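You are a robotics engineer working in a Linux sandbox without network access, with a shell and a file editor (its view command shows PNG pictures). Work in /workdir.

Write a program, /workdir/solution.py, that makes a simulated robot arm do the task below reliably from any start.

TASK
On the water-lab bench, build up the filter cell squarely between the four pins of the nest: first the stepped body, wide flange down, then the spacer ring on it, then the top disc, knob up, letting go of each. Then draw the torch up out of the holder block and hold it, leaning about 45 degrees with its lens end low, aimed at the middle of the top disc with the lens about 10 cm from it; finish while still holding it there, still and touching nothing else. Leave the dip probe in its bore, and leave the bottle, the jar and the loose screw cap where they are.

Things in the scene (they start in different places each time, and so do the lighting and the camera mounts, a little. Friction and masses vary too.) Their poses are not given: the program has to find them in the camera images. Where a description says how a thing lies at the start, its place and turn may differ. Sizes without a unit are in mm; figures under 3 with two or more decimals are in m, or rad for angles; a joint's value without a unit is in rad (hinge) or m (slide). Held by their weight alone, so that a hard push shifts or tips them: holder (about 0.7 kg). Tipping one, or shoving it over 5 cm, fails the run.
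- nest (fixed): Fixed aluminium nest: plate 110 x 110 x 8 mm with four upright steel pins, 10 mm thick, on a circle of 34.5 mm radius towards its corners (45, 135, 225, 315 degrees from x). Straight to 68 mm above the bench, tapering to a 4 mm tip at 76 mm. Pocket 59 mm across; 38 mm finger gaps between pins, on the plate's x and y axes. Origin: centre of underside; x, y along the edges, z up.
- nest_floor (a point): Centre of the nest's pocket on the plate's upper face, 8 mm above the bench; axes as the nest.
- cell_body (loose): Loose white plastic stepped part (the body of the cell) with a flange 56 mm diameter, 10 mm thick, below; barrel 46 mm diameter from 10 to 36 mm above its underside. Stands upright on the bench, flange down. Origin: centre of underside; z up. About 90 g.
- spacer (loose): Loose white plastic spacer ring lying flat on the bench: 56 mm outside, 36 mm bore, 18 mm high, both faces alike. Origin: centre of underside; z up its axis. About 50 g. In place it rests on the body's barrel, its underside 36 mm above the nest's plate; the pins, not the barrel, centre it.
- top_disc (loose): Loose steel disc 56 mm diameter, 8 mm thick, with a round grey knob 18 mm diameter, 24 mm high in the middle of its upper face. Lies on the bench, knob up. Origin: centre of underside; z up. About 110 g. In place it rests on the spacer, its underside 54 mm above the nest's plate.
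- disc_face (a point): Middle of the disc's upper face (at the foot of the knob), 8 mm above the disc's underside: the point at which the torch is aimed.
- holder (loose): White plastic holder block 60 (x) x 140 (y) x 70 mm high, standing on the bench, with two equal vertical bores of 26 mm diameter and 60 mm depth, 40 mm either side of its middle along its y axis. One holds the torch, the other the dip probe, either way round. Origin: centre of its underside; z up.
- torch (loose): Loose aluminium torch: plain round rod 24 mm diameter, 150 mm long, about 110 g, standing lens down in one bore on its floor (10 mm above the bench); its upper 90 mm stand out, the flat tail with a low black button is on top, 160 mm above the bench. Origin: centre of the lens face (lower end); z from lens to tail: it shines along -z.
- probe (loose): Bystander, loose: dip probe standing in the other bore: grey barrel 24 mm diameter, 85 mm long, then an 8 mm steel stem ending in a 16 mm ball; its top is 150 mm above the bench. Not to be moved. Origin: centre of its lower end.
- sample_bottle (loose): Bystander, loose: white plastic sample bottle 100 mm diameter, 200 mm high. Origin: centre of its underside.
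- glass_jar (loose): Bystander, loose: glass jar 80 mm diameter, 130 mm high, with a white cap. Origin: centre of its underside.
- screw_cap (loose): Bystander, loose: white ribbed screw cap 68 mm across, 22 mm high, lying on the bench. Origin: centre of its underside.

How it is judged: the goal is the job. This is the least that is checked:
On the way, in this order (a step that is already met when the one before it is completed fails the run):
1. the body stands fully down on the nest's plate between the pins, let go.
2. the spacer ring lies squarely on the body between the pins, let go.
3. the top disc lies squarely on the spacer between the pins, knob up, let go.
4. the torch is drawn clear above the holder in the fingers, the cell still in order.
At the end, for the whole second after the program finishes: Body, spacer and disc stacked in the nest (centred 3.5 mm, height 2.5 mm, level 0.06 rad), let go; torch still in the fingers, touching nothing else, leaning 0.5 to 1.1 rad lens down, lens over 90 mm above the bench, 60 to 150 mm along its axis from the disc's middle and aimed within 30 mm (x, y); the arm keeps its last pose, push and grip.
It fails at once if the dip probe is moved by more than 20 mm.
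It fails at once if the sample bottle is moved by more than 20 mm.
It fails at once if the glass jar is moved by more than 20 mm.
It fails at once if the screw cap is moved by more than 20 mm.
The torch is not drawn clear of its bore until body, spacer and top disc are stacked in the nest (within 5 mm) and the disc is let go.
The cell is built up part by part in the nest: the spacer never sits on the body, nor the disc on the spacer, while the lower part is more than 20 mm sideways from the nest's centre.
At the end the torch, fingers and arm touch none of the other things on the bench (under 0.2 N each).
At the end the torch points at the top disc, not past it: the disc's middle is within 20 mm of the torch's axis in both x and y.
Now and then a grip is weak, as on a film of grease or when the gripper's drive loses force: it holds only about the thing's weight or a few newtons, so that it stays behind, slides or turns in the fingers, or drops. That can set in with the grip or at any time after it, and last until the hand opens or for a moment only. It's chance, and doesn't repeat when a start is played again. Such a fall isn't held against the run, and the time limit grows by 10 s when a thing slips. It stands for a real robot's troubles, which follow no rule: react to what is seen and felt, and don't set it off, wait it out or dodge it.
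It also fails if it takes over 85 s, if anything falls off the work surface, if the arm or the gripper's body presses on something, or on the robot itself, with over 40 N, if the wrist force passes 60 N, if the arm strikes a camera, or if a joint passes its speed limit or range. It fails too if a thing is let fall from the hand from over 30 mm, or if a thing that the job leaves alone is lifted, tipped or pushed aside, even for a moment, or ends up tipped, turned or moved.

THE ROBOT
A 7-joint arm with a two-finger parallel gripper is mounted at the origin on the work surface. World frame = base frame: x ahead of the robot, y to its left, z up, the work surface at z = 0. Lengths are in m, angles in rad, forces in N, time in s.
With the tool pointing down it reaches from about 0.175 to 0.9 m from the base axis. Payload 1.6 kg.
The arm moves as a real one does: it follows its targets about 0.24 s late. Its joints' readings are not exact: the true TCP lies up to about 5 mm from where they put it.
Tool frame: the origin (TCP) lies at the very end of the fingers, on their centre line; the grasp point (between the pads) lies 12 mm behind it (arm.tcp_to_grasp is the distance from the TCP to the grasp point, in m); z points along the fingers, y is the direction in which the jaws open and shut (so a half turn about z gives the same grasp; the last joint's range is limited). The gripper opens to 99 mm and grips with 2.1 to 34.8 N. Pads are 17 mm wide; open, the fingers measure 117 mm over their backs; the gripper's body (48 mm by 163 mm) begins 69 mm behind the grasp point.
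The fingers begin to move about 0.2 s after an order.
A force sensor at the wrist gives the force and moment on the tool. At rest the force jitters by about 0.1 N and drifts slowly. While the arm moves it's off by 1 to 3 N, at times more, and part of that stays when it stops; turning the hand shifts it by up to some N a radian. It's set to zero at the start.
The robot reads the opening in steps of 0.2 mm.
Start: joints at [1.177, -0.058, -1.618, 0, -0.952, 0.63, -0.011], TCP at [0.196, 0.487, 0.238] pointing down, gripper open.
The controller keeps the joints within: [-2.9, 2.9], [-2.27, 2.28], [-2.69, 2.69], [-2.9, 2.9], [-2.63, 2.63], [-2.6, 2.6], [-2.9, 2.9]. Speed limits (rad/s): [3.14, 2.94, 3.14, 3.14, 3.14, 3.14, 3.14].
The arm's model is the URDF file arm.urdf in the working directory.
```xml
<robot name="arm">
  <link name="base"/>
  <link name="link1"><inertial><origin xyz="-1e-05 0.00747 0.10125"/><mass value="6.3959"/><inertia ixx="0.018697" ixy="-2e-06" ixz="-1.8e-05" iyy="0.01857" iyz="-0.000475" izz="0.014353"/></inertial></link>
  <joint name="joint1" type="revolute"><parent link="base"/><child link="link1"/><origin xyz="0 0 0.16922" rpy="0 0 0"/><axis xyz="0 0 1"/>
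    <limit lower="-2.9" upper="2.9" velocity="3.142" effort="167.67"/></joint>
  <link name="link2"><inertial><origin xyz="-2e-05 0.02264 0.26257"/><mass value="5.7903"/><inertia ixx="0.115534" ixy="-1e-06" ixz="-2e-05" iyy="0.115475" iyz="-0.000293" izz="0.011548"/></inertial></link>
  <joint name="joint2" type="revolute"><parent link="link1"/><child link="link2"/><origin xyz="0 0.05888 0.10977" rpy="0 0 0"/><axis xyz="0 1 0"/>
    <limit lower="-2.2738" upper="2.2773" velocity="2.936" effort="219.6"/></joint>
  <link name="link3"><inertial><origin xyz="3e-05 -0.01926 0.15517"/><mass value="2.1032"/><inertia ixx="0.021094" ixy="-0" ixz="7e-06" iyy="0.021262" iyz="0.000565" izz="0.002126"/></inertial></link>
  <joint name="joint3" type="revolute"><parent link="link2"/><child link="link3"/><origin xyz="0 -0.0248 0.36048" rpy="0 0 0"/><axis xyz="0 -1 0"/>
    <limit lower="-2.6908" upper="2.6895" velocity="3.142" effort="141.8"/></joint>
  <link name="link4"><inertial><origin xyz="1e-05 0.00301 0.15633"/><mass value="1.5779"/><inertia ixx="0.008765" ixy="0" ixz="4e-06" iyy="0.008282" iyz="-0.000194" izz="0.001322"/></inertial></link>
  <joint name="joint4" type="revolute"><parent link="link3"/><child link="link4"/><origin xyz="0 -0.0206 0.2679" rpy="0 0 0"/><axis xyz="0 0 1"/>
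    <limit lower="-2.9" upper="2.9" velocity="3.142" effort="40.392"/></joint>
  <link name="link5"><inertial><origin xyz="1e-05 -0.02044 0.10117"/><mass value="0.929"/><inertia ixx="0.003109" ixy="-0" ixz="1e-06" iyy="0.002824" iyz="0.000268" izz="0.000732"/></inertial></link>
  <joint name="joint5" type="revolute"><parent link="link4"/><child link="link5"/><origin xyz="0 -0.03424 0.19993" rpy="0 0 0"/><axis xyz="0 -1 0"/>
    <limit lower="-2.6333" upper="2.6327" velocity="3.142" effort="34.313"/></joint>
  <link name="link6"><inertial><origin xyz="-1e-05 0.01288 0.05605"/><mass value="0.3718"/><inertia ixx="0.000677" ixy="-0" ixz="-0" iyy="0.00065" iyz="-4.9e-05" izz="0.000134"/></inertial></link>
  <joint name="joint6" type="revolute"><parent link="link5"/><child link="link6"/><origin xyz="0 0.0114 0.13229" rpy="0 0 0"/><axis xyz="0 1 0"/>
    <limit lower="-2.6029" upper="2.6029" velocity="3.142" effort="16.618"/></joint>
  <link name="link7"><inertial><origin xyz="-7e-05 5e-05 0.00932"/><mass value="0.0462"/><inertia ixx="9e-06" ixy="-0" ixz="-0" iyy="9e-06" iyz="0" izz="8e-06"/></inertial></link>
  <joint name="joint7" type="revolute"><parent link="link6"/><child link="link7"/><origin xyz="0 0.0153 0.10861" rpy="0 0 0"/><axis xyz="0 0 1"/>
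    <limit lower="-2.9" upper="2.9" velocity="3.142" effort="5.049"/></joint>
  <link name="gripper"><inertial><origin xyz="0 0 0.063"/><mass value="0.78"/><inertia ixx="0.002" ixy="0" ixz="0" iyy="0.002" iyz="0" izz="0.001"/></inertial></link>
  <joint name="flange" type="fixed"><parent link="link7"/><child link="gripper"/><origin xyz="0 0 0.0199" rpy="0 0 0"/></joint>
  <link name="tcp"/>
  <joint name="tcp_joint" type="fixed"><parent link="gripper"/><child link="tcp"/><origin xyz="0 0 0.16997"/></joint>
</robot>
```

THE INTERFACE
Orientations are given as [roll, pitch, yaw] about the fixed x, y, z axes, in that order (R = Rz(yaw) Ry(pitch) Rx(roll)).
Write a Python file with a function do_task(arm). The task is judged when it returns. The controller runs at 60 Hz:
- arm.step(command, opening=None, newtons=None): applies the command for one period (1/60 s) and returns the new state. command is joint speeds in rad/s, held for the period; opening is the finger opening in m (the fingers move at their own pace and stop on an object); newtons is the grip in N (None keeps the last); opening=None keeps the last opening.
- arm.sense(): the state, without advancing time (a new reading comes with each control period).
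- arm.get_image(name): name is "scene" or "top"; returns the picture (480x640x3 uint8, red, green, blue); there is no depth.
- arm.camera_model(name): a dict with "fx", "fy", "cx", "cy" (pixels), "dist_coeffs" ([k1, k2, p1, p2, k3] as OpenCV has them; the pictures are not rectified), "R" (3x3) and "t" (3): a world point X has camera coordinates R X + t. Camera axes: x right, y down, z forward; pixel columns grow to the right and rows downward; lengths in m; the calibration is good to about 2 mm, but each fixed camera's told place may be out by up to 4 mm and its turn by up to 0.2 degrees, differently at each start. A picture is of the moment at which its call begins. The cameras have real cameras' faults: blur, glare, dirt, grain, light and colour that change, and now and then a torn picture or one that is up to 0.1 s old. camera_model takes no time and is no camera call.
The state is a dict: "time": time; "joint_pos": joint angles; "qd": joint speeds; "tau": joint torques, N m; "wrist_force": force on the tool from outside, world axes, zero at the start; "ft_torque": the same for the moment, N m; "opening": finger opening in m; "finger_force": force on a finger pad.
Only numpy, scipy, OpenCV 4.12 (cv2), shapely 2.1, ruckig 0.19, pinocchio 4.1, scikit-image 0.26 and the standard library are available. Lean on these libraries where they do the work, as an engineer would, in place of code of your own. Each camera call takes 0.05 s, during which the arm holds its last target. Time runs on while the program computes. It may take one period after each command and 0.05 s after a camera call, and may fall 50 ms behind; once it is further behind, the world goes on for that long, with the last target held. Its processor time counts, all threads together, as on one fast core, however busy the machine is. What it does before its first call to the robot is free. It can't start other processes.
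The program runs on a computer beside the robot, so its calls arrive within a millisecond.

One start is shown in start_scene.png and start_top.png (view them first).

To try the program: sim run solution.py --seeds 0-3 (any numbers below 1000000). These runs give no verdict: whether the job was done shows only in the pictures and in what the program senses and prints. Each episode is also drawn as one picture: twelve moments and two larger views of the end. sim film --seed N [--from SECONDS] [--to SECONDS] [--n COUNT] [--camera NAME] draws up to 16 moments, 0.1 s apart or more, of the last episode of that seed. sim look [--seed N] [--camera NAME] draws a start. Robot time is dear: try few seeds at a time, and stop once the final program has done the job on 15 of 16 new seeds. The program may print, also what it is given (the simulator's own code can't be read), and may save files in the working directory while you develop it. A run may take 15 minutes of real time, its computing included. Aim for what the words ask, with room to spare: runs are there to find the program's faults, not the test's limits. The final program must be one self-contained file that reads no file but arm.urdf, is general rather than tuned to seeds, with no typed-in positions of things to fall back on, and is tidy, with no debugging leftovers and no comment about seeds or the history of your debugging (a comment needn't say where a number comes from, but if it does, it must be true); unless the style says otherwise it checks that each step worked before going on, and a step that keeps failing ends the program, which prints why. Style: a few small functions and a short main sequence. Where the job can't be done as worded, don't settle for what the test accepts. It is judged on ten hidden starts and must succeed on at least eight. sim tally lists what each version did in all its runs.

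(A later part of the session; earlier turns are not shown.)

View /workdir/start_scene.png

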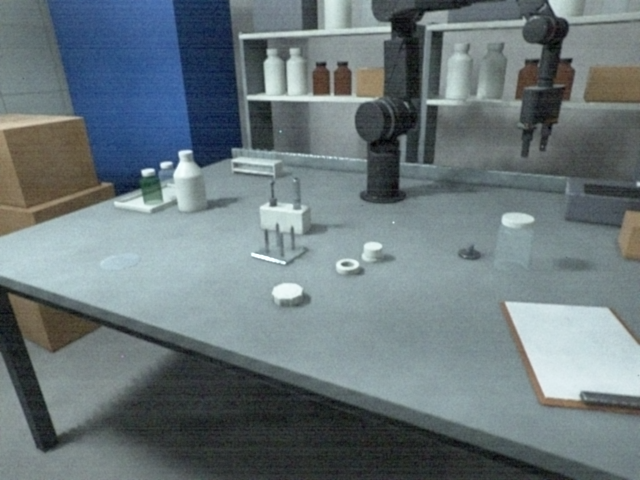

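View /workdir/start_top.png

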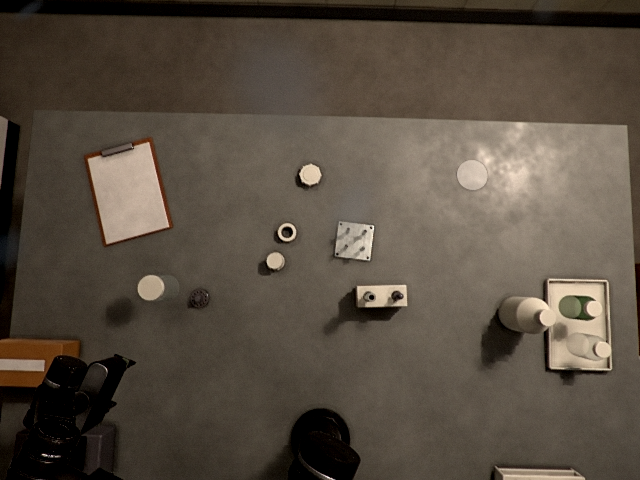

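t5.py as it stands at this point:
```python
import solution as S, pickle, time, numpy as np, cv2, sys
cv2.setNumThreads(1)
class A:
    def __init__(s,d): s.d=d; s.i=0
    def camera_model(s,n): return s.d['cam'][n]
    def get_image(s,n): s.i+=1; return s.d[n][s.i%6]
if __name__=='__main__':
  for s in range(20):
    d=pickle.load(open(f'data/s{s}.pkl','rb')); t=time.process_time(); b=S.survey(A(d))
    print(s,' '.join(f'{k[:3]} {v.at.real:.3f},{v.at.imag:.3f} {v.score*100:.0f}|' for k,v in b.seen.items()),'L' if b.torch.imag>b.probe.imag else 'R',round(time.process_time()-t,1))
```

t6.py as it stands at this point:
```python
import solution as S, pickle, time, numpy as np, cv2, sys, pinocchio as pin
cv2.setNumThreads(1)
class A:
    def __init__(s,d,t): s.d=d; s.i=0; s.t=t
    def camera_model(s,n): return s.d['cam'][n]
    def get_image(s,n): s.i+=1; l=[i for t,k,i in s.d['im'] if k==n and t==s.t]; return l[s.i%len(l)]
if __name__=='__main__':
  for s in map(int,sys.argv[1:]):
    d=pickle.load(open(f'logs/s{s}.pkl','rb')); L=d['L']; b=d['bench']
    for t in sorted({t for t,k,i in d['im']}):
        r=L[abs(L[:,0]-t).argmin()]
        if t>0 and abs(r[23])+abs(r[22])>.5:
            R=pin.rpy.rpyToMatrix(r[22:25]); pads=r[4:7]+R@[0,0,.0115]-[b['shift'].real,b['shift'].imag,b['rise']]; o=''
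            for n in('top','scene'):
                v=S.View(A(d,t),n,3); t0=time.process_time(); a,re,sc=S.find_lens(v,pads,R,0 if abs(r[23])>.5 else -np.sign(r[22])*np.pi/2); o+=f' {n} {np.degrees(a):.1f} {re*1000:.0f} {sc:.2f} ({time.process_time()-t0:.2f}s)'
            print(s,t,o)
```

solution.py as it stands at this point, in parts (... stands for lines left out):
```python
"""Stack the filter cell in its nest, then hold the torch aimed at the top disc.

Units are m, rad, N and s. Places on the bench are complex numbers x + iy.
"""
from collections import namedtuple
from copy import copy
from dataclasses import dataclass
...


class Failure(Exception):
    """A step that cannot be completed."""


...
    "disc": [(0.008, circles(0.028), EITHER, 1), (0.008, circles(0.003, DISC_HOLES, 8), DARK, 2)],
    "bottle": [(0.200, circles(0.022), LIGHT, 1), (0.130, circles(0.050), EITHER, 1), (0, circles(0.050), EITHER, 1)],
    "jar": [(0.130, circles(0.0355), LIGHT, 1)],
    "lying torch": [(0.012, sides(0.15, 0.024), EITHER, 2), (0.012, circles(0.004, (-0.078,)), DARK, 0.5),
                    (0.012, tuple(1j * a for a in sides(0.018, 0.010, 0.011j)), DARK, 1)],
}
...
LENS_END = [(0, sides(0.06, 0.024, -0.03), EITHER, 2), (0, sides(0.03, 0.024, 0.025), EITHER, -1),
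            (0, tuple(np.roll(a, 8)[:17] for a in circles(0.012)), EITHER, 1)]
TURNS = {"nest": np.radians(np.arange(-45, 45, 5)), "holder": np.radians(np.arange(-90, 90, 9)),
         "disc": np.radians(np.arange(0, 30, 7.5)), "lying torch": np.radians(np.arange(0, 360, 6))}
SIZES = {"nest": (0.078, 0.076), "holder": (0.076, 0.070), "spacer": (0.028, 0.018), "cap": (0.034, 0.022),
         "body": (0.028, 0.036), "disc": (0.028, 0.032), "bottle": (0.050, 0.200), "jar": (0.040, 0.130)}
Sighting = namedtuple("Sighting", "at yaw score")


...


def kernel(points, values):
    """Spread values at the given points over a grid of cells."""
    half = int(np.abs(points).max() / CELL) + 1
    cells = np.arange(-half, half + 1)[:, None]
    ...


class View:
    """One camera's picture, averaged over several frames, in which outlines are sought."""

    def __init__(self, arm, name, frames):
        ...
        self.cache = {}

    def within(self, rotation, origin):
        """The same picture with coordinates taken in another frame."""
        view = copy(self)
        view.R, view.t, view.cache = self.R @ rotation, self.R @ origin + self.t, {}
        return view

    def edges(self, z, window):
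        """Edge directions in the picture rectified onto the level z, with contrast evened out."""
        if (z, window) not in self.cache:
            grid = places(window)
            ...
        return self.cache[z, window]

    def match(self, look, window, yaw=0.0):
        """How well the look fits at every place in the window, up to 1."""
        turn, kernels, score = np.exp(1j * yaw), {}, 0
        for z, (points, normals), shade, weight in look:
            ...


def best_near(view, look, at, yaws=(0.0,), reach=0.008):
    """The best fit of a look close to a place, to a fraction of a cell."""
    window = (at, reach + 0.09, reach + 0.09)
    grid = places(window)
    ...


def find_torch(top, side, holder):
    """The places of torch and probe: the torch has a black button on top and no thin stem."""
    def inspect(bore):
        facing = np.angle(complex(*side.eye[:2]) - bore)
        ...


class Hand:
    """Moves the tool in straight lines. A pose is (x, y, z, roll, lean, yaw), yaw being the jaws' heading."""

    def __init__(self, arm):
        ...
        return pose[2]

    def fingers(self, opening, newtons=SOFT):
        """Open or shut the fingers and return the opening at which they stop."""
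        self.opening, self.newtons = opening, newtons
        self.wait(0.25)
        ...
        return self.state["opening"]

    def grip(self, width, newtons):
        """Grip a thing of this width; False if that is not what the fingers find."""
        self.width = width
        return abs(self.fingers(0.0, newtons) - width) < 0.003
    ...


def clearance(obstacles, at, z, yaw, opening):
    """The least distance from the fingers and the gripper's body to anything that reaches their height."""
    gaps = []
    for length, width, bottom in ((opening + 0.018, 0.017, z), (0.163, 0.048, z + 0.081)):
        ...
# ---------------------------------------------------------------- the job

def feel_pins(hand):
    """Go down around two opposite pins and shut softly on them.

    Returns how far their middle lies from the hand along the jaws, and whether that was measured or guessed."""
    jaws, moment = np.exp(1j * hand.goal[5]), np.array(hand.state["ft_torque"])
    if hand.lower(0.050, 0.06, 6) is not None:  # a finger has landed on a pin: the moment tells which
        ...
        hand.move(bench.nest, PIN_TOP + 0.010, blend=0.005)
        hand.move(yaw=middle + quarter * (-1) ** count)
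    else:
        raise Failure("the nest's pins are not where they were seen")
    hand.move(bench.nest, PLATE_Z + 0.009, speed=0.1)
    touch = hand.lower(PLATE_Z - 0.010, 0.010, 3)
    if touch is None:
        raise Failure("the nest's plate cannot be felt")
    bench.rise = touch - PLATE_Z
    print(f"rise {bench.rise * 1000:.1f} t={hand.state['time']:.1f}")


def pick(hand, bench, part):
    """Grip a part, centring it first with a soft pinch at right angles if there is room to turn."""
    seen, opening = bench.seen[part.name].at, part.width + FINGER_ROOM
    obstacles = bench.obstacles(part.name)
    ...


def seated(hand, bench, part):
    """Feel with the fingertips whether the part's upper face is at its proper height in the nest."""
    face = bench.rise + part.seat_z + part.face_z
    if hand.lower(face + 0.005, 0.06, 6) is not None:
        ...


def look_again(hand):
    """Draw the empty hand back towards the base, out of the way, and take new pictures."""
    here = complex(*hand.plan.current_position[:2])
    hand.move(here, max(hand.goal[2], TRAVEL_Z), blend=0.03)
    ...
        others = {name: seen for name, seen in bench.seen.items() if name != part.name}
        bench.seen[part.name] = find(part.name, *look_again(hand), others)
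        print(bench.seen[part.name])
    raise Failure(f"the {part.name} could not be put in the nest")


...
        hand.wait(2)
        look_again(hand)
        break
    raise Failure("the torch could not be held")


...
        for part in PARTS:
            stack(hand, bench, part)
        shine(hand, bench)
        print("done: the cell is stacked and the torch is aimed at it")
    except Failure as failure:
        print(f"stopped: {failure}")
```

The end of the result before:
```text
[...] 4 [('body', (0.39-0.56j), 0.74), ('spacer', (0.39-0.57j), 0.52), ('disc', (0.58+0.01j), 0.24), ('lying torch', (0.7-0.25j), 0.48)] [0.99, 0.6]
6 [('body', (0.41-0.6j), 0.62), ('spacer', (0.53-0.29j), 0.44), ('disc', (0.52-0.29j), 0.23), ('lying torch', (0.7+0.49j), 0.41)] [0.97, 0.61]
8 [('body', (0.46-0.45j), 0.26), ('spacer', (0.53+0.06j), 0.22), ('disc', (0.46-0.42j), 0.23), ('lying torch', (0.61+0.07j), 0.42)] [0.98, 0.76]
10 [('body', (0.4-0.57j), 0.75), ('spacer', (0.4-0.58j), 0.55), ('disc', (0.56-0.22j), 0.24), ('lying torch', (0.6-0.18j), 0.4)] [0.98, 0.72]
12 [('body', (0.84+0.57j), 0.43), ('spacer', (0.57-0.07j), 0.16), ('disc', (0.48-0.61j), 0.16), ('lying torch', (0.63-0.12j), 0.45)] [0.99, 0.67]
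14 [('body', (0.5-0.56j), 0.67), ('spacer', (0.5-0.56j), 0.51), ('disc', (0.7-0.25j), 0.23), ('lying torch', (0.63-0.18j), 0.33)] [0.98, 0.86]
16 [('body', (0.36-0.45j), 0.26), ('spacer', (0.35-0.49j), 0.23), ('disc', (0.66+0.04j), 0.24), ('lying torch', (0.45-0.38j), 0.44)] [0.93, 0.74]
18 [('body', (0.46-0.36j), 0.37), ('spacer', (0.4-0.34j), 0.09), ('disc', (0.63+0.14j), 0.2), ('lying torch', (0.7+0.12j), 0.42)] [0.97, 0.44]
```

```bash
cd /workdir; cat > solution.py <<'E'
"""Stack the filter cell in its nest, then hold the torch aimed at the top disc.

The cameras find everything roughly; touching the nest then ties their frame to the arm's.
Units are m, rad, N and s. Places on the bench are complex numbers x + iy.
"""
from collections import namedtuple
from copy import copy
from dataclasses import dataclass

import cv2
import numpy as np
import pinocchio as pin
import shapely
from ruckig import InputParameter, OutputParameter, Result, Ruckig, Synchronization
from scipy.ndimage import maximum_filter

# A part is gripped where it is `width` wide, with the fingertips `grip_z` above its underside. In the nest its
# underside is at `seat_z`, and its face `face_z` above that is felt with the fingers at `face_opening`.
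Part = namedtuple("Part", "name width grip_z seat_z face_z face_opening")
PARTS = [Part("body", 0.046, 0.014, 0.008, 0.036, 0.020),
         Part("spacer", 0.056, 0.004, 0.044, 0.018, 0.038),
         Part("disc", 0.018, 0.012, 0.062, 0.008, 0.030)]
PLATE_Z, PIN_TOP, PIN_CIRCLE, PIN_SPAN = 0.008, 0.076, 0.0345, 0.079
DISC_FACE_Z, KNOB_TOP = 0.070, 0.094
TORCH_WIDTH, TORCH_LENGTH, TORCH_FOOT_Z, TORCH_GRIP_Z = 0.024, 0.150, 0.010, 0.095
LEAN, LENS_DISTANCE, STAND_OFF = np.pi / 4, 0.100, 0.160
CARRY_Z, HOVER_Z, TRAVEL_Z, TORCH_CLEAR_Z = 0.097, 0.115, 0.220, 0.270
OPEN, FINGER_ROOM = 0.099, 0.022
SOFT, FIRM, TIGHT = 2.1, 15.0, 30.0
ATTEMPTS = 4


class Failure(Exception):
    """A step that cannot be completed."""


# ---------------------------------------------------------------- seeing

CELL = 0.002
BENCH = (0.55 + 0j, 0.34, 0.62)  # a search window: centre and half sizes
LIGHT, DARK, EITHER = -1, 1, 0  # shade inside an outline against the outside
Sighting = namedtuple("Sighting", "at yaw score")


def circles(radius, centres=(0,), count=48):
    normals = np.exp(2j * np.pi * np.arange(count) / count)
    return np.concatenate([c + radius * normals for c in centres]), np.tile(normals, len(centres))


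def sides(length, width, middle=0, direction=1):
    along = np.linspace(-0.45, 0.45, 30) * length
    points = np.r_[along + 0.5j * width, along - 0.5j * width]
    return middle + direction * points, direction * np.repeat([1j, -1j], len(along))


def rectangle(x, y):
    return np.hstack([sides(x, y), sides(y, x, direction=1j)])


# A look is a list of level outlines: (height, (points, outward normals), shade, weight).
DISC_HOLES = 0.020 * np.exp(2j * np.pi * np.arange(12) / 12)
NEST_SCREWS = 0.046 * np.array([1 + 1j, 1 - 1j, -1 + 1j, -1 - 1j])
LOOKS = {
    "nest": [(0.008, rectangle(0.11, 0.11), EITHER, 1), (0.008, circles(0.004, NEST_SCREWS, 12), DARK, 1)],
    "holder": [(0.070, rectangle(0.06, 0.14), LIGHT, 2), (0.070, circles(0.013, (0.04j, -0.04j)), DARK, 1)],
    "spacer": [(0.018, circles(0.028), LIGHT, 1), (0.018, circles(0.018), DARK, 1)],
    "cap": [(0.022, circles(0.033), LIGHT, 1)],
    "body": [(0.036, circles(0.023), LIGHT, 2), (0.010, circles(0.028), EITHER, 1)],
    "disc": [(0.008, circles(0.028), EITHER, 1), (0.008, circles(0.003, DISC_HOLES, 8), DARK, 2)],
    "bottle": [(0.200, circles(0.022), LIGHT, 1), (0.130, circles(0.05), EITHER, 1), (0, circles(0.05), EITHER, 1)],
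    "jar": [(0.130, circles(0.0355), LIGHT, 1)],
    # Lens towards +x: its black button and dark band lie towards the tail.
    "lying torch": [(0.012, sides(0.15, 0.024), EITHER, 2), (0.012, circles(0.004, (-0.078,)), DARK, 0.5),
                    (0.012, sides(0.018, 0.010, -0.011, 1j), DARK, 1)],
}
TORCH_BUTTON = [(0.160, circles(0.0065), DARK, 1)]
LENS_END = [(0, sides(0.06, 0.024, -0.03), EITHER, 2), (0, sides(0.03, 0.024, 0.025), EITHER, -1),
            (0, np.array(circles(0.012))[:, np.arange(-8, 9)], EITHER, 1)]
TURNS = {"nest": np.radians(np.arange(-45, 45, 5)), "holder": np.radians(np.arange(-90, 90, 9)),
         "disc": np.radians(np.arange(0, 30, 7.5)), "lying torch": np.radians(np.arange(0, 360, 6))}
# Radius and height of the things sought at the start, the most distinct first.
SIZES = {"nest": (0.035, 0.076), "holder": (0.035, 0.070), "spacer": (0.028, 0.018), "cap": (0.034, 0.022),
         "body": (0.028, 0.036), "disc": (0.028, 0.032), "bottle": (0.050, 0.200), "jar": (0.040, 0.130)}
LEAST_SCORE = {"nest": 0.45, "holder": 0.45, "spacer": 0.5, "body": 0.45, "disc": 0.33, "lying torch": 0.55}


def places(window):
    centre, half_x, half_y = window
    rows, cols = (np.arange(round(2 * half / CELL) + 1) * CELL - half for half in (half_x, half_y))
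    return centre + rows[:, None] + 1j * cols


def kernel(points, values):
    """Spread values at the given points over a grid of cells."""
    half = int(np.abs(points).max() / CELL) + 1
    cells = np.arange(-half, half + 1)[:, None]
    rows, cols = (np.clip(1 - abs(cells - p / CELL), 0, 1) for p in (points.real, points.imag))
    return ((rows * values) @ cols.T).astype(np.complex64)


class View:
    """One camera's picture, averaged over several frames, in which outlines are sought."""

    def __init__(self, arm, name, frames):
        cam = arm.camera_model(name)
        self.R, self.t, self.distortion = (np.array(cam[key]) for key in ("R", "t", "dist_coeffs"))
        self.K = np.array([[cam["fx"], 0, cam["cx"]], [0, cam["fy"], cam["cy"]], [0, 0, 1]])
        self.eye = -self.R.T @ self.t
        mix = np.full((1, 3), 1 / (3 * frames))
        self.gray = sum(cv2.transform(arm.get_image(name).astype(np.float32), mix) for _ in range(frames))
        self.cache = {}

    def within(self, rotation, origin):
        """The same picture with coordinates taken in another frame."""
        view = copy(self)
        view.R, view.t, view.cache = self.R @ rotation, self.R @ origin + self.t, {}
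        return view

    def edges(self, z, window):
        """Edge directions in the picture rectified onto the level z, with contrast evened out."""
        if (z, window) not in self.cache:
            grid = places(window)
            to_world = [[0, CELL, grid[0, 0].real], [CELL, 0, grid[0, 0].imag], [0, 0, z]]
            to_camera = self.R @ to_world + np.outer(self.t, [0, 0, 1])
            maps = cv2.initUndistortRectifyMap(self.K, self.distortion, np.linalg.inv(to_camera), np.eye(3),
                                               grid.shape[::-1], cv2.CV_32FC1)
            level = cv2.remap(self.gray, *maps, cv2.INTER_CUBIC, borderMode=cv2.BORDER_REPLICATE)
            level = cv2.GaussianBlur(level, (0, 0), 0.7)
            slope = (cv2.Sobel(level, -1, 0, 1) + 1j * cv2.Sobel(level, -1, 1, 0)) / 8
            size = np.abs(slope)
            self.cache[z, window] = slope / np.sqrt(size ** 2 + (3 * np.median(size[::4, ::4]) + 1) ** 2)
        return self.cache[z, window]

    def match(self, look, window, yaw=0.0):
        """How well the look fits at every place in the window, up to 1."""
        turn, groups, score = np.exp(1j * yaw), {}, 0
        for z, (points, normals), shade, weight in look:
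            wanted = shade * normals * turn if shade else (normals * turn) ** 2  # squaring drops the sign
            groups.setdefault((z, bool(shade)), []).append((points * turn, wanted * weight / len(points)))
        for (z, signed), outlines in groups.items():
            k = kernel(*np.hstack(outlines))
            field = self.edges(z, window) if signed else self.edges(z, window) ** 2
            score = score + cv2.filter2D(field.real, -1, k.real) + cv2.filter2D(field.imag, -1, k.imag)
        return score / sum(max(outline[3], 0) for outline in look)


def best_near(view, look, at, yaws=(0.0,), reach=0.008):
    """The best fit of a look close to a place, to a fraction of a cell."""
    window = (at, reach + 0.09, reach + 0.09)
    grid = places(window)
    scores = np.array([view.match(look, window, yaw) for yaw in yaws]) - (abs(grid - at) > reach)
    weights = np.clip(scores - (scores.max() - 0.1), 0, None)
    return Sighting(np.average(grid, weights=weights.sum(0)), np.average(yaws, weights=weights.sum((1, 2))),
                    float(scores.max()))


def find(name, top, side, others):
    """Find a thing anywhere on the bench that the others neither take up nor hide."""
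    look, yaws, grid = LOOKS[name], TURNS.get(name, [0.0]), places(BENCH)
    scores = np.array([top.match(look, BENCH, yaw) for yaw in yaws])
    total = scores.max(0)
    if name in ("spacer", "cap", "body", "jar"):  # from above, a white top can be lost in glare
        total = total + maximum_filter(side.match(look, BENCH), 11)
    for other, seen in others.items():
        radius, height = SIZES[other]
        parallax = (seen.at - complex(*top.eye[:2])) * height / (top.eye[2] - height)
        total[np.minimum(abs(grid - seen.at), abs(grid - seen.at - parallax)) < radius + 0.012] = -1
    row, col = np.unravel_index(total.argmax(), total.shape)
    yaw = yaws[scores[:, row, col].argmax()]
    seen = best_near(top, look, grid[row, col], yaw + np.radians(np.arange(-6, 7, 2) if name in TURNS else [0]))
    if seen.score < LEAST_SCORE.get(name, -1):
        raise Failure(f"no {name} is to be seen on the bench in a position to work with")
    return seen


def sort_bores(top, side, holder):
    """The places of torch and probe: the torch has a black button on top and no thin stem."""
    def likeness(bore):
        facing = [np.angle(complex(*side.eye[:2]) - bore)]
        thick, thin = (best_near(side, [(0.118, sides(0.1, width), DARK, 1)], bore, facing, 0.012).score
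                       for width in (TORCH_WIDTH, 0.010))
        return best_near(top, TORCH_BUTTON, bore).score + thick - thin

    return sorted((holder.at + end * 0.04j * np.exp(1j * holder.yaw) for end in (1, -1)), key=likeness, reverse=True)


def find_lens(top, pads, rotation):
    """How the torch sits between the pads: its turn about the jaws' axis, its reach, and the score of that fit."""
    window, fits = (0.11 + 0j, 0.11, 0.04), []
    grid = places(window)
    possible = (abs(grid.imag) < 0.005) & (grid.real > 0.07) & (grid.real < 0.17)
    for turn in np.radians(np.arange(-30, 31, 1.5)):
        along = rotation @ [0, np.sin(turn), -np.cos(turn)]
        across = np.cross(top.eye - pads, along)
        across /= np.linalg.norm(across)
        plane = top.within(np.column_stack([along, across, np.cross(along, across)]), pads)
        scores = plane.match(LENS_END, window)[possible]
        fits.append((turn, grid[possible][scores.argmax()].real, scores.max()))
    return max(fits, key=lambda fit: fit[2])


def box(at, yaw, x, y):
    corners = at + np.exp(1j * yaw) * np.array([x + 1j * y, x - 1j * y, -x - 1j * y, -x + 1j * y]) / 2
    return shapely.Polygon(np.c_[corners.real, corners.imag])


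@dataclass
class Bench:
    """What is known of the bench. A point seen at place p, height z, is at p + shift, z + rise for the arm."""
    seen: dict
    torch: complex
    probe: complex
    shift: complex = 0j
    rise: float = 0.0

    @property
    def nest(self):
        return self.seen["nest"].at + self.shift

    def obstacles(self, wanted):
        """Outlines and heights of what the hand must keep clear of when it goes for the wanted thing."""
        nest, holder = self.seen["nest"], self.seen["holder"]
        pins = nest.at + PIN_CIRCLE * np.exp(1j * (nest.yaw + np.pi / 4 + np.pi / 2 * np.arange(4)))
        posts = [(s.at, *SIZES[name]) for name, s in self.seen.items() if name not in (wanted, "nest", "holder")]
        posts += [(at, 0.005, PIN_TOP) for at in pins] + [(self.probe, 0.012, 0.150)]
        posts += [(nest.at, 0.028, KNOB_TOP) if wanted == "torch" else (self.torch, 0.012, 0.160)]
        shapes = [(shapely.Point(at.real, at.imag).buffer(radius), height) for at, radius, height in posts]
        return shapes + [(box(holder.at, holder.yaw, 0.06, 0.14), 0.070)]


def survey(arm):
    top, side, seen = View(arm, "top", 8), View(arm, "scene", 4), {}
    for name in SIZES:
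        seen[name] = find(name, top, side, seen)
    return Bench(seen, *sort_bores(top, side, seen["holder"]))


# ---------------------------------------------------------------- moving

DT = 1 / 60
LEAD = 0.11  # the part of the arm's lag that aiming ahead makes up for
POSTURE = np.array([0, 0, 0, 0, 1, 1.5, 0])  # POSTURE @ q = 0 takes up the spare joint
REACH = (0.26, 0.82)  # from the base axis, pointing down in that posture
JAWS_ALONG_X = np.array([[0, 1, 0], [1, 0, 0], [0, 0, -1.0]])


class Hand:
    """Moves the tool in straight lines. A pose is (x, y, z, roll, lean, yaw), yaw being the jaws' heading."""

    def __init__(self, arm):
        self.model = pin.buildModelFromUrdf("arm.urdf")
        self.data, self.frame = self.model.createData(), self.model.getFrameId("tcp")
        self.arm, self.state = arm, arm.sense()
        self.q = np.array(self.state["joint_pos"])
        self.opening, self.newtons, self.width, self.faltered = OPEN, SOFT, 0.0, False
        self.ruckig, self.plan, self.next = Ruckig(6, DT), InputParameter(6), OutputParameter(6)
        self.plan.synchronization = Synchronization.Phase
        self.plan.max_acceleration = [1.5] * 3 + [4, 4, 6]
        self.plan.max_jerk = [10] * 3 + [20, 20, 40]
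        self.stop_at([*self.tcp, 0, 0, self.q[0] - self.q[6] + np.pi / 2])

    def placement(self, q):
        pin.framesForwardKinematics(self.model, self.data, q)
        return self.data.oMf[self.frame].copy()

    @property
    def tcp(self):
        return self.placement(np.array(self.state["joint_pos"])).translation

    @property
    def goal(self):
        return np.array(self.plan.target_position)

    @property
    def place(self):
        return complex(*self.plan.current_position[:2])

    def stop_at(self, pose):
        self.plan.current_position = self.plan.target_position = np.round(pose, 7)
        self.plan.current_velocity = self.plan.current_acceleration = np.zeros(6)
        self.moving = False

    def tick(self):
        """Advance one control period along the plan."""
        if self.moving:
            ended = self.ruckig.update(self.plan, self.next) == Result.Finished
            self.next.pass_to_input(self.plan)
            if ended:
                self.stop_at(self.goal)
        pose = np.array(self.plan.current_position) + LEAD * np.array(self.plan.current_velocity)
        now = self.placement(self.q)
        turn = pin.log3(pin.rpy.rpyToMatrix(pose[3:]) @ JAWS_ALONG_X @ now.rotation.T)
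        jacobian = pin.computeFrameJacobian(self.model, self.data, self.q, self.frame, pin.LOCAL_WORLD_ALIGNED)
        error = np.r_[pose[:3] - now.translation, turn, -POSTURE @ self.q]
        speeds = np.linalg.solve(np.vstack([jacobian, POSTURE]), error) / DT
        speeds /= max(1, np.max(abs(speeds) / (0.85 * self.model.velocityLimit)))
        self.q = self.q + speeds * DT
        self.state = self.arm.step(speeds, self.opening, self.newtons)
        self.faltered |= self.weak()

    def wait(self, seconds):
        """Let time pass and return the mean wrist force."""
        forces = []
        for _ in range(round(seconds / DT)):
            self.tick()
            forces.append(self.state["wrist_force"])
        return np.mean(forces, axis=0)

    def move(self, at=None, z=None, yaw=None, lean=0.0, roll=0.0, speed=0.45, blend=0.0, until=lambda: False):
        """Head for a pose and return when within blend of it, or, with False, as soon as until() holds."""
        plan, goal = self.plan, self.goal
        at = complex(*goal[:2]) if at is None else at
        goal = [at.real, at.imag, goal[2] if z is None else z, roll, lean, goal[5] if yaw is None else yaw]
        plan.max_velocity = [speed] * 3 + [1.0, 1.0, 2.2 if abs(at - self.place) < 0.05 else 1.3]
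        # Ruckig can fail on differences as small as floating-point errors, so these are rounded away.
        plan.target_position, plan.current_position, plan.current_velocity, plan.current_acceleration = np.round(
            [goal, plan.current_position, plan.current_velocity, plan.current_acceleration], 7)
        self.moving = True
        while not until():
            self.tick()
            if not self.moving or np.linalg.norm((self.goal - plan.current_position) * [1, 1, 1, .1, .1, .1]) < blend:
                return True
        return False

    def move_gently(self, z, speed, limit, until=lambda: False):
        """Go to height z. If an upward force or until() ends the move, stop and return that height, else None."""
        rest = self.state["wrist_force"][2]
        if self.move(z=z, speed=speed, until=lambda: self.state["wrist_force"][2] - rest > limit or until()):
            return None
        self.stop_at(np.r_[self.goal[:2], self.tcp[2], self.goal[3:]])
        return self.goal[2]

    def rise_to(self, z):
        """Go straight up to height z, unless the hand is higher already."""
        self.move(self.place, max(z, self.goal[2]), blend=0.01)

    def fingers(self, opening, newtons=SOFT):
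        """Open or shut the fingers and return the opening at which they stop."""
        self.opening, self.newtons = opening, newtons
        self.wait(0.25)
        for _ in range(20):
            before = self.state["opening"]
            self.wait(0.05)
            if abs(self.state["opening"] - before) < 0.0003:
                break
        return self.state["opening"]

    def grip(self, width, newtons):
        """Grip a thing of this width; False if that is not what the fingers find."""
        self.width = width
        return abs(self.fingers(0.0, newtons) - width) < 0.003

    def empty(self):
        return self.state["opening"] < self.width - 0.004

    def weak(self):
        return self.state["finger_force"] < 0.7 * self.newtons

    def handy(self, yaw, at, step=np.pi):
        """Of the headings yaw + k * step, the nearest to the present one that suits the last joint at that place."""
        options = yaw + step * np.arange(-8, 9)
        return min(options[abs(options - np.angle(at) - np.pi / 2) < 1.9], key=lambda y: abs(y - self.goal[5]))


def clearance(obstacles, at, z, yaw, opening):
    """The least distance from the fingers and the gripper's body to anything that reaches their height."""
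    gripper = [(box(at, yaw, opening + 0.018, 0.017), z), (box(at, yaw, 0.163, 0.048), z + 0.081)]
    return min((outline.distance(shape) for outline, bottom in gripper for shape, height in obstacles
                if height > bottom - 0.004), default=1.0)


def clear_yaw(hand, obstacles, at, z, opening, sweep=(0.0,)):
    """A heading of the jaws that leaves room over the sweep and needs little turning, and that room."""
    def room(yaw):
        return min(clearance(obstacles, at, z, yaw + turn, opening) for turn in sweep)

    options = [hand.handy(yaw, at) for yaw in np.radians(np.arange(0, 180, 10))]
    yaw = max(options, key=lambda y: min(room(y), 0.025) - 0.002 * abs(y - hand.goal[5]))
    return yaw, room(yaw)


def go_over(hand, bench, name, seen_at, z, yaw, opening):
    """Rise to height z and go over the place where a thing was seen."""
    if not REACH[0] < abs(seen_at) < REACH[1]:
        raise Failure(f"the {name} is out of reach")
    hand.rise_to(bench.rise + z)
    hand.opening = opening
    hand.move(seen_at + bench.shift, bench.rise + z, yaw, blend=0.005)


def look_again(hand):
    """Draw the empty hand back towards the base, out of the way, and take new pictures."""
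    hand.rise_to(TRAVEL_Z)
    hand.move(0.28 * hand.place / abs(hand.place), yaw=np.angle(hand.place) + np.pi / 2)
    return View(hand.arm, "top", 6), View(hand.arm, "scene", 3)


# ---------------------------------------------------------------- the nest

def feel_pins(hand):
    """Go down around two opposite pins and shut softly on them.

    Returns how far their middle lies from the hand along the jaws, and whether that was measured or guessed."""
    jaws, moment = np.exp(1j * hand.goal[5]), np.array(hand.state["ft_torque"])
    if hand.move_gently(0.050, 0.06, 6) is not None:  # a finger has landed on a pin: the moment tells which
        twist = complex(*(hand.state["ft_torque"] - moment)[:2])
        return -0.006 * np.sign((twist / jaws).imag) * jaws, False
    hand.wait(0.2)
    rest = hand.wait(0.1)
    spare = hand.fingers(PIN_SPAN - 0.006) - PIN_SPAN
    push = complex(*(hand.wait(0.1) - rest)[:2])
    yielded = complex(*hand.tcp[:2]) - hand.place
    offset = (yielded / jaws).real + np.clip((push / jaws).real / SOFT, -1, 1) * spare / 2
    hand.fingers(OPEN)
    return (offset * jaws, True) if spare > -0.002 else (0j, False)


def touch_nest(hand, bench):
    """Find the nest's centre along both diagonals, then the height of its plate."""
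    middle = hand.handy(bench.seen["nest"].yaw, bench.nest, np.pi / 2)
    half_turn, measured_before = np.copysign(np.pi / 4, middle - hand.goal[5]), False
    hand.move(bench.nest, TRAVEL_Z, middle - half_turn, blend=0.02)
    hand.move(z=PIN_TOP + 0.020, blend=0.002)
    for count in range(6):
        offset, measured = feel_pins(hand)
        bench.shift += offset
        if measured and measured_before and abs(offset) < 0.006:
            break
        measured_before = measured
        hand.move(bench.nest, PIN_TOP + 0.012, blend=0.005)
        hand.move(yaw=middle + half_turn * (-1) ** count)
    else:
        raise Failure("the nest's pins are not where they were seen")
    hand.move(bench.nest, PLATE_Z + 0.011, speed=0.1)
    touch = hand.move_gently(PLATE_Z - 0.010, 0.010, 3)
    if touch is None:
        raise Failure("the nest's plate cannot be felt")
    bench.rise = touch - PLATE_Z
    print(f"nest felt {abs(bench.shift) * 1000:.1f} mm from where it was seen")


# ---------------------------------------------------------------- the cell

def pick(hand, bench, part):
    """Grip a part, centring it first with a soft pinch at right angles if there is room to turn."""
    at, opening, obstacles = bench.seen[part.name].at, part.width + FINGER_ROOM, bench.obstacles(part.name)
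    middle, room = clear_yaw(hand, obstacles, at, part.grip_z, opening, np.linspace(-1, 1, 5) * np.pi / 4)
    half_turn = np.copysign(np.pi / 4, middle - hand.goal[5])
    if room < 0.004:
        (middle, room), half_turn = clear_yaw(hand, obstacles, at, part.grip_z, opening), 0
    if room == 0:
        raise Failure(f"there is no room to grip the {part.name}")
    go_over(hand, bench, part.name, at, HOVER_Z, middle - half_turn, opening)
    hand.move(z=bench.rise + 0.055, blend=0.004)
    touch = hand.move_gently(bench.rise + part.grip_z, 0.06, 6)
    if touch is not None:
        hand.move(z=touch + 0.002)
    if half_turn:
        hand.fingers(part.width - 0.008)
        hand.fingers(opening)
        hand.move(yaw=middle + half_turn)
    return hand.grip(part.width, FIRM)


def set_down(hand, z):
    """Lower what is held until it is felt to rest, which is expected with the hand at height z."""
    if hand.move_gently(z + 0.003, 0.05, 8, hand.empty) is None:
        hand.move_gently(z - 0.004, 0.012, 3, hand.empty)


def insert(hand, bench, part):
    """Carry the gripped part into the nest; put it back if the grip weakens in lifting or the pins bar its way.

    Afterwards it rests on something or has left the fingers. True if it may be in the nest."""
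    home, base = hand.goal, bench.rise + part.grip_z
    yaw = hand.handy(bench.seen["nest"].yaw, bench.nest, np.pi / 2)
    if hand.move(z=base + CARRY_Z, speed=0.25, blend=0.01, until=hand.weak):
        if not hand.move(bench.nest, yaw=yaw, speed=0.35, until=hand.empty):
            return abs(hand.place - bench.nest) < 0.02
        set_down(hand, base + part.seat_z)
        if hand.empty() or hand.tcp[2] - base < PIN_TOP - 0.009:
            return True
        hand.move(z=base + CARRY_Z, speed=0.15)
        hand.move(complex(*home[:2]), yaw=home[5], speed=0.35)
    set_down(hand, home[2])
    return False


def seated(hand, bench, part):
    """Feel with the fingertips whether the part's upper face is at its proper height in the nest."""
    face = bench.rise + part.seat_z + part.face_z
    if hand.move_gently(face + 0.005, 0.06, 6) is not None:
        return False
    if hand.fingers(part.face_opening) > part.face_opening + 0.002:
        hand.fingers(part.width + FINGER_ROOM)
        return False
    touch = hand.move_gently(face - 0.004, 0.010, 3)
    if touch is not None:
        print(f"{part.name}: upper face felt {(touch - face) * 1000:+.1f} mm from its proper height")
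    return touch is not None and abs(touch - face) < 0.0015


def stack(hand, bench, part):
    for _ in range(ATTEMPTS):
        in_nest = pick(hand, bench, part) and insert(hand, bench, part)
        hand.fingers(part.width + FINGER_ROOM)
        del bench.seen[part.name]
        if in_nest and seated(hand, bench, part):
            return
        print(f"{part.name}: not in the nest, looking for it")
        bench.seen[part.name] = find(part.name, *look_again(hand), bench.seen)
    raise Failure(f"the {part.name} could not be put in the nest")


# ---------------------------------------------------------------- the torch

# How the torch is held: its turn from the fingers' line about the jaws' axis, and its reach from pads to lens.
Hold = namedtuple("Hold", "turn reach")


def lift_torch(hand, bench, grip_z):
    """Go down, grip the torch and lift it clear, lowering it and gripping anew if the grip weakens."""
    if hand.move_gently(bench.rise + grip_z, 0.08, 5) is not None:
        return False
    for _ in range(ATTEMPTS):
        hand.fingers(0.0)  # softly at first, so as not to knock the holder
        if not hand.grip(TORCH_WIDTH, TIGHT):
            return False
        if hand.move(z=bench.rise + TORCH_CLEAR_Z, speed=0.2, blend=0.02, until=hand.weak):
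            return True
        print("torch: the grip is weak, lowering it to grip anew")
        hand.move_gently(bench.rise + grip_z, 0.06, 5, hand.empty)
        if hand.empty():
            return False
        hand.fingers(TORCH_WIDTH + 0.006)
    raise Failure("the grip on the torch stays weak")


def draw_torch(hand, bench):
    """Take the torch from its bore, gripping it far down along the fingers. Returns the Hold, or None."""
    opening = TORCH_WIDTH + FINGER_ROOM
    yaw, _ = clear_yaw(hand, bench.obstacles("torch"), bench.torch, TORCH_GRIP_Z, opening)
    go_over(hand, bench, "torch", bench.torch, 0.190, yaw, opening)
    if lift_torch(hand, bench, TORCH_GRIP_Z):
        return Hold(0.0, TORCH_GRIP_Z - TORCH_FOOT_Z + hand.arm.tcp_to_grasp)
    return None


def wait_for_rest(hand, seen):
    """Follow the lying torch in new pictures until it has stopped rolling."""
    for _ in range(12):
        before, yaws = seen, seen.yaw + np.radians(np.arange(-12, 13, 3))
        hand.wait(0.3)
        seen = best_near(View(hand.arm, "top", 3), LOOKS["lying torch"], seen.at, yaws, 0.08)
        if abs(seen.at - before.at) < 0.002 and seen.score > LEAST_SCORE["lying torch"]:
            return seen
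    raise Failure("the dropped torch does not come to rest in sight")


def regain_torch(hand, bench):
    """Take a lost torch again, from its bore or crosswise from the bench. Returns the Hold, or None."""
    hand.fingers(TORCH_WIDTH + FINGER_ROOM)
    top, side = look_again(hand)
    if best_near(top, TORCH_BUTTON, bench.torch).score > 0.8:
        return draw_torch(hand, bench)
    seen = wait_for_rest(hand, find("lying torch", top, side, bench.seen))
    opening, grip_z, along = TORCH_WIDTH + 2 * FINGER_ROOM, 0.003, np.exp(1j * seen.yaw)
    yaw, obstacles = hand.handy(seen.yaw + np.pi / 2, seen.at), bench.obstacles("torch")
    offset = next((s for s in (0, -0.02, 0.02, -0.04, 0.04, -0.06)
                   if clearance(obstacles, seen.at + s * along, grip_z, yaw, opening) > 0.004), None)
    if offset is None:
        raise Failure("there is no room to grip the dropped torch")
    go_over(hand, bench, "torch", seen.at + offset * along, TRAVEL_Z, yaw, opening)
    hand.move(z=bench.rise + 0.055, speed=0.25, blend=0.004)
    if lift_torch(hand, bench, grip_z):
        return Hold(np.copysign(np.pi / 2, np.sin(seen.yaw - yaw)), TORCH_LENGTH / 2 - offset)
    return None


def aim(hand, bench, hold, distance, speed):
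    """Point the torch at the disc from a distance, from the robot's left; False if it drops on the way.

    A torch held along the fingers is leaned in the plane of the jaws, so that it rests on the lower finger."""
    heading = np.angle(bench.nest) + np.radians(105)
    crosswise = np.copysign(LEAN, hold.turn) if abs(hold.turn) > 1 else 0.0
    roll, lean, yaw = crosswise - hold.turn, LEAN - abs(crosswise), heading + np.sign(crosswise) * np.pi / 2
    back = np.array([np.sin(LEAN) * np.cos(heading), np.sin(LEAN) * np.sin(heading), np.cos(LEAN)])
    pads = [bench.nest.real, bench.nest.imag, bench.rise + DISC_FACE_Z] + (distance + hold.reach) * back
    tcp = pads - pin.rpy.rpyToMatrix(roll, lean, yaw) @ [0, 0, hand.arm.tcp_to_grasp]
    hand.move(complex(*tcp[:2]), tcp[2], yaw, lean, roll, speed, until=hand.empty)
    hand.wait(0.3)
    return not hand.empty()


def measure_hold(hand, bench, hold):
    """The Hold as the top camera shows it; the one given if the torch is hidden under the hand or is not made out."""
    if abs(hold.turn) < 1:
        rotation = pin.rpy.rpyToMatrix(hand.goal[3:])
        pads = hand.tcp + rotation @ [0, 0, hand.arm.tcp_to_grasp] - [bench.shift.real, bench.shift.imag, bench.rise]
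        turn, reach, score = find_lens(View(hand.arm, "top", 5), pads, rotation)
        if score > 0.55:
            print(f"torch: lens seen {reach * 1000:.0f} mm from the pads, turned {np.degrees(turn):+.1f} degrees")
            return Hold(turn, reach)
    print("torch: lens not made out, going by where it was gripped")
    return hold


def present(hand, bench, hold):
    """Stand off, see how the torch sits in the fingers and close in; again if it may have shifted since."""
    for _ in range(ATTEMPTS):
        if not aim(hand, bench, hold, STAND_OFF, 0.35):
            return False
        hand.faltered = was_weak = hand.weak()
        before, hold = hold, measure_hold(hand, bench, hold)
        if not aim(hand, bench, hold, LENS_DISTANCE, 0.15):
            return False
        hand.wait(0.3)
        steady = abs(hold.turn - before.turn) < 0.06 and abs(hold.reach - before.reach) < 0.007
        if not hand.faltered or (was_weak and steady):
            return not hand.empty()
    raise Failure("the torch keeps shifting in the fingers")


def shine(hand, bench):
    for attempt in range(ATTEMPTS):
        hold = regain_torch(hand, bench) if attempt else draw_torch(hand, bench)
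        if hold and present(hand, bench, hold):
            return
        print("torch: not in the fingers, looking for it")
    raise Failure("the torch could not be held")


def do_task(arm):
    hand = Hand(arm)
    try:
        bench = survey(arm)
        touch_nest(hand, bench)
        for part in PARTS:
            stack(hand, bench, part)
        shine(hand, bench)
        print("done: the cell is stacked and the torch is aimed at it")
    except Failure as failure:
        print(f"stopped: {failure}")
E
OMP_NUM_THREADS=1 python3 t5.py | cut -c1-220 | awk '{print $1,$4,$7,$10,$13,$16,$19,$22,$25,$26,$27}'; python3 t6.py 2>/dev/null
cat > fuzz.py <<'E'
import solution as S, numpy as np, sys, pinocchio as pin, ruckig
rng=np.random.default_rng(int(sys.argv[1]))
class M:
    tcp_to_grasp=.0115
    def __init__(s): s.q=np.array([1.177,-0.058,-1.618,0,-0.952,0.63,-0.011]); s.lo=s.q.copy(); s.hi=s.q.copy(); s.v=np.zeros(7)
    def sense(s): return dict(joint_pos=s.q,wrist_force=np.zeros(3),opening=.05,finger_force=0,time=0)
    def step(s,v,o,n): s.q=s.q+v/60; s.lo=np.minimum(s.lo,s.q); s.hi=np.maximum(s.hi,s.q); s.v=np.maximum(s.v,abs(v)); return s.sense()
lo=np.full(7,9.);hi=-lo;V=np.zeros(7);err=0;bad=0
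for it in range(int(sys.argv[2])):
    a=M(); h=S.Hand(a); nest=complex(rng.uniform(.43,.72),rng.uniform(-.18,.12)); b=S.Bench({'nest':S.Sighting(nest,0,1)},0,0)
    def flaky():
        n=[rng.integers(1,90) if rng.random()<.4 else 9999]
        def f(): n[0]-=1; return n[0]<0
        return f
    try:
        h.move(nest,.22,h.handy(0,nest),blend=.02); h.move(z=.096,blend=.002); h.move_gently(.05,.06,6,flaky())
        for k in range(2):
            p=rng.uniform(.265,.815)*np.exp(1j*rng.uniform(-.8,.9)); y=h.handy(rng.uniform(0,3.14),p); q=np.copysign(np.pi/4,y-h.goal[5])
            S.go_over(h,b,'x',p,.115,y-q,.05); h.move(z=.055,blend=.004); h.move_gently(.004,.06,6,flaky()); h.move(yaw=y+q); h.wait(.1)
            err=max(err,np.linalg.norm(h.tcp-h.goal[:3]))
            if h.move(z=.11,speed=.25,blend=.01,until=flaky()): h.move(nest,yaw=h.handy(.2,nest,np.pi/2),speed=.35,until=flaky())
            else: h.move_gently(.02,.05,8,flaky())
            h.rise_to(.22); h.move(.28*h.place/abs(h.place),yaw=np.angle(h.place)+np.pi/2)
        cross=rng.random()<.5
        p=rng.uniform(.265,.815)*np.exp(1j*rng.uniform(-.8,.9)) if cross else complex(rng.uniform(.38,.7),rng.uniform(-.42,-.1))
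        S.go_over(h,b,'x',p,.19,h.handy(rng.uniform(0,3.14),p),.05); h.move(z=.1); h.move(z=.27,speed=.2,blend=.02)
        hold=S.Hold(rng.choice([-1,1])*np.pi/2,.075) if cross else S.Hold(0.,.097)
        S.aim(h,b,hold,.16,.35)
        if not cross: hold=S.Hold(rng.uniform(-.5,.5),rng.uniform(.08,.16))
        S.aim(h,b,hold,.1,.15); T=h.placement(a.q); d=T.rotation@S.JAWS_ALONG_X.T@[0,np.sin(hold.turn),-np.cos(hold.turn)]
        hit=T.translation-.0115*T.rotation[:,2]+d*(hold.reach+.1); err=max(err,np.linalg.norm(hit-[nest.real,nest.imag,.07]),abs(d[2]+.7071))
        h.rise_to(.22); h.move(.28*h.place/abs(h.place),yaw=np.angle(h.place)+np.pi/2)
    except ruckig.RuckigError as e: bad+=1; print(str(e)[:900])
    lo=np.minimum(lo,a.lo);hi=np.maximum(hi,a.hi);V=np.maximum(V,a.v)
print('lo',lo.round(2),'hi',hi.round(2),'V',V.round(2),'err',err,'bad',bad)
E
for i in 1 2 3 4; do OMP_NUM_THREADS=1 python3 fuzz.py $i 150 & done; wait
```

```text
0 94| 89| 99| 96| 89| 62| 74| 98| L 2.1
1 92| 86| 99| 96| 91| 69| 69| 98| R 2.6
2 87| 74| 99| 96| 88| 67| 71| 98| R 2.5
3 92| 86| 99| 96| 86| 69| 57| 99| R 2.4
4 85| 90| 99| 97| 79| 63| 68| 98| R 1.7
5 89| 86| 98| 96| 87| 74| 67| 90| L 1.8
6 86| 78| 99| 94| 92| 57| 59| 94| R 1.8
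7 87| 78| 99| 96| 91| 74| 64| 99| R 1.7
8 92| 81| 99| 96| 95| 79| 60| 98| R 1.8
9 84| 73| 82| 93| 67| 65| 51| 41| L 1.8
10 86| 88| 99| 96| 83| 76| 73| 98| L 1.9
11 89| 60| 98| 94| 79| 69| 48| 94| R 1.7
12 92| 85| 99| 97| 95| 80| 46| 98| R 2.1
13 84| 87| 99| 96| 85| 79| 61| 97| L 1.9
14 87| 86| 99| 96| 93| 82| 62| 98| L 2.1
15 88| 93| 99| 97| 97| 85| 59| 98| L 1.7
16 85| 79| 99| 96| 91| 61| 50| 97| R 1.8
17 87| 87| 99| 96| 88| 66| 64| 98| L 1.7
18 88| 65| 95| 94| 69| 63| 55| 83| L 1.7
19 94| 78| 99| 97| 97| 73| 56| 99| R 1.7
lo [-0.82 -1.05 -2.61 -1.01 -1.37  0.43 -2.66] hi [ 1.31  0.91 -0.45  0.74 -0.64  0.92  2.67] V [2.16 2.5  2.67 1.6  1.13 0.76 2.67] err 6.807068460012999e-06 bad 0
lo [-0.83 -1.07 -2.59 -0.93 -2.13  0.43 -2.71] hi [ 1.18  2.08  2.42  0.75 -0.65  1.42  2.66] V [2.18 2.5  2.67 2.67 1.14 0.76 2.67] err 6.807068460124022e-06 bad 0
lo [-0.81 -1.14 -2.61 -1.   -1.42  0.42 -2.72] hi [ 1.24  1.16 -0.24  0.74 -0.63  0.94  2.68] V [2.29 2.21 2.67 1.59 0.95 0.63 2.67] err 6.807068460012999e-06 bad 0
lo [-0.82 -1.04 -2.6  -0.96 -1.46  0.43 -2.67] hi [ 1.18  1.12 -0.27  0.74 -0.65  0.97  2.67] V [2.22 2.25 2.37 1.48 1.13 0.75 2.67] err 6.807068460012999e-06 bad 0
```

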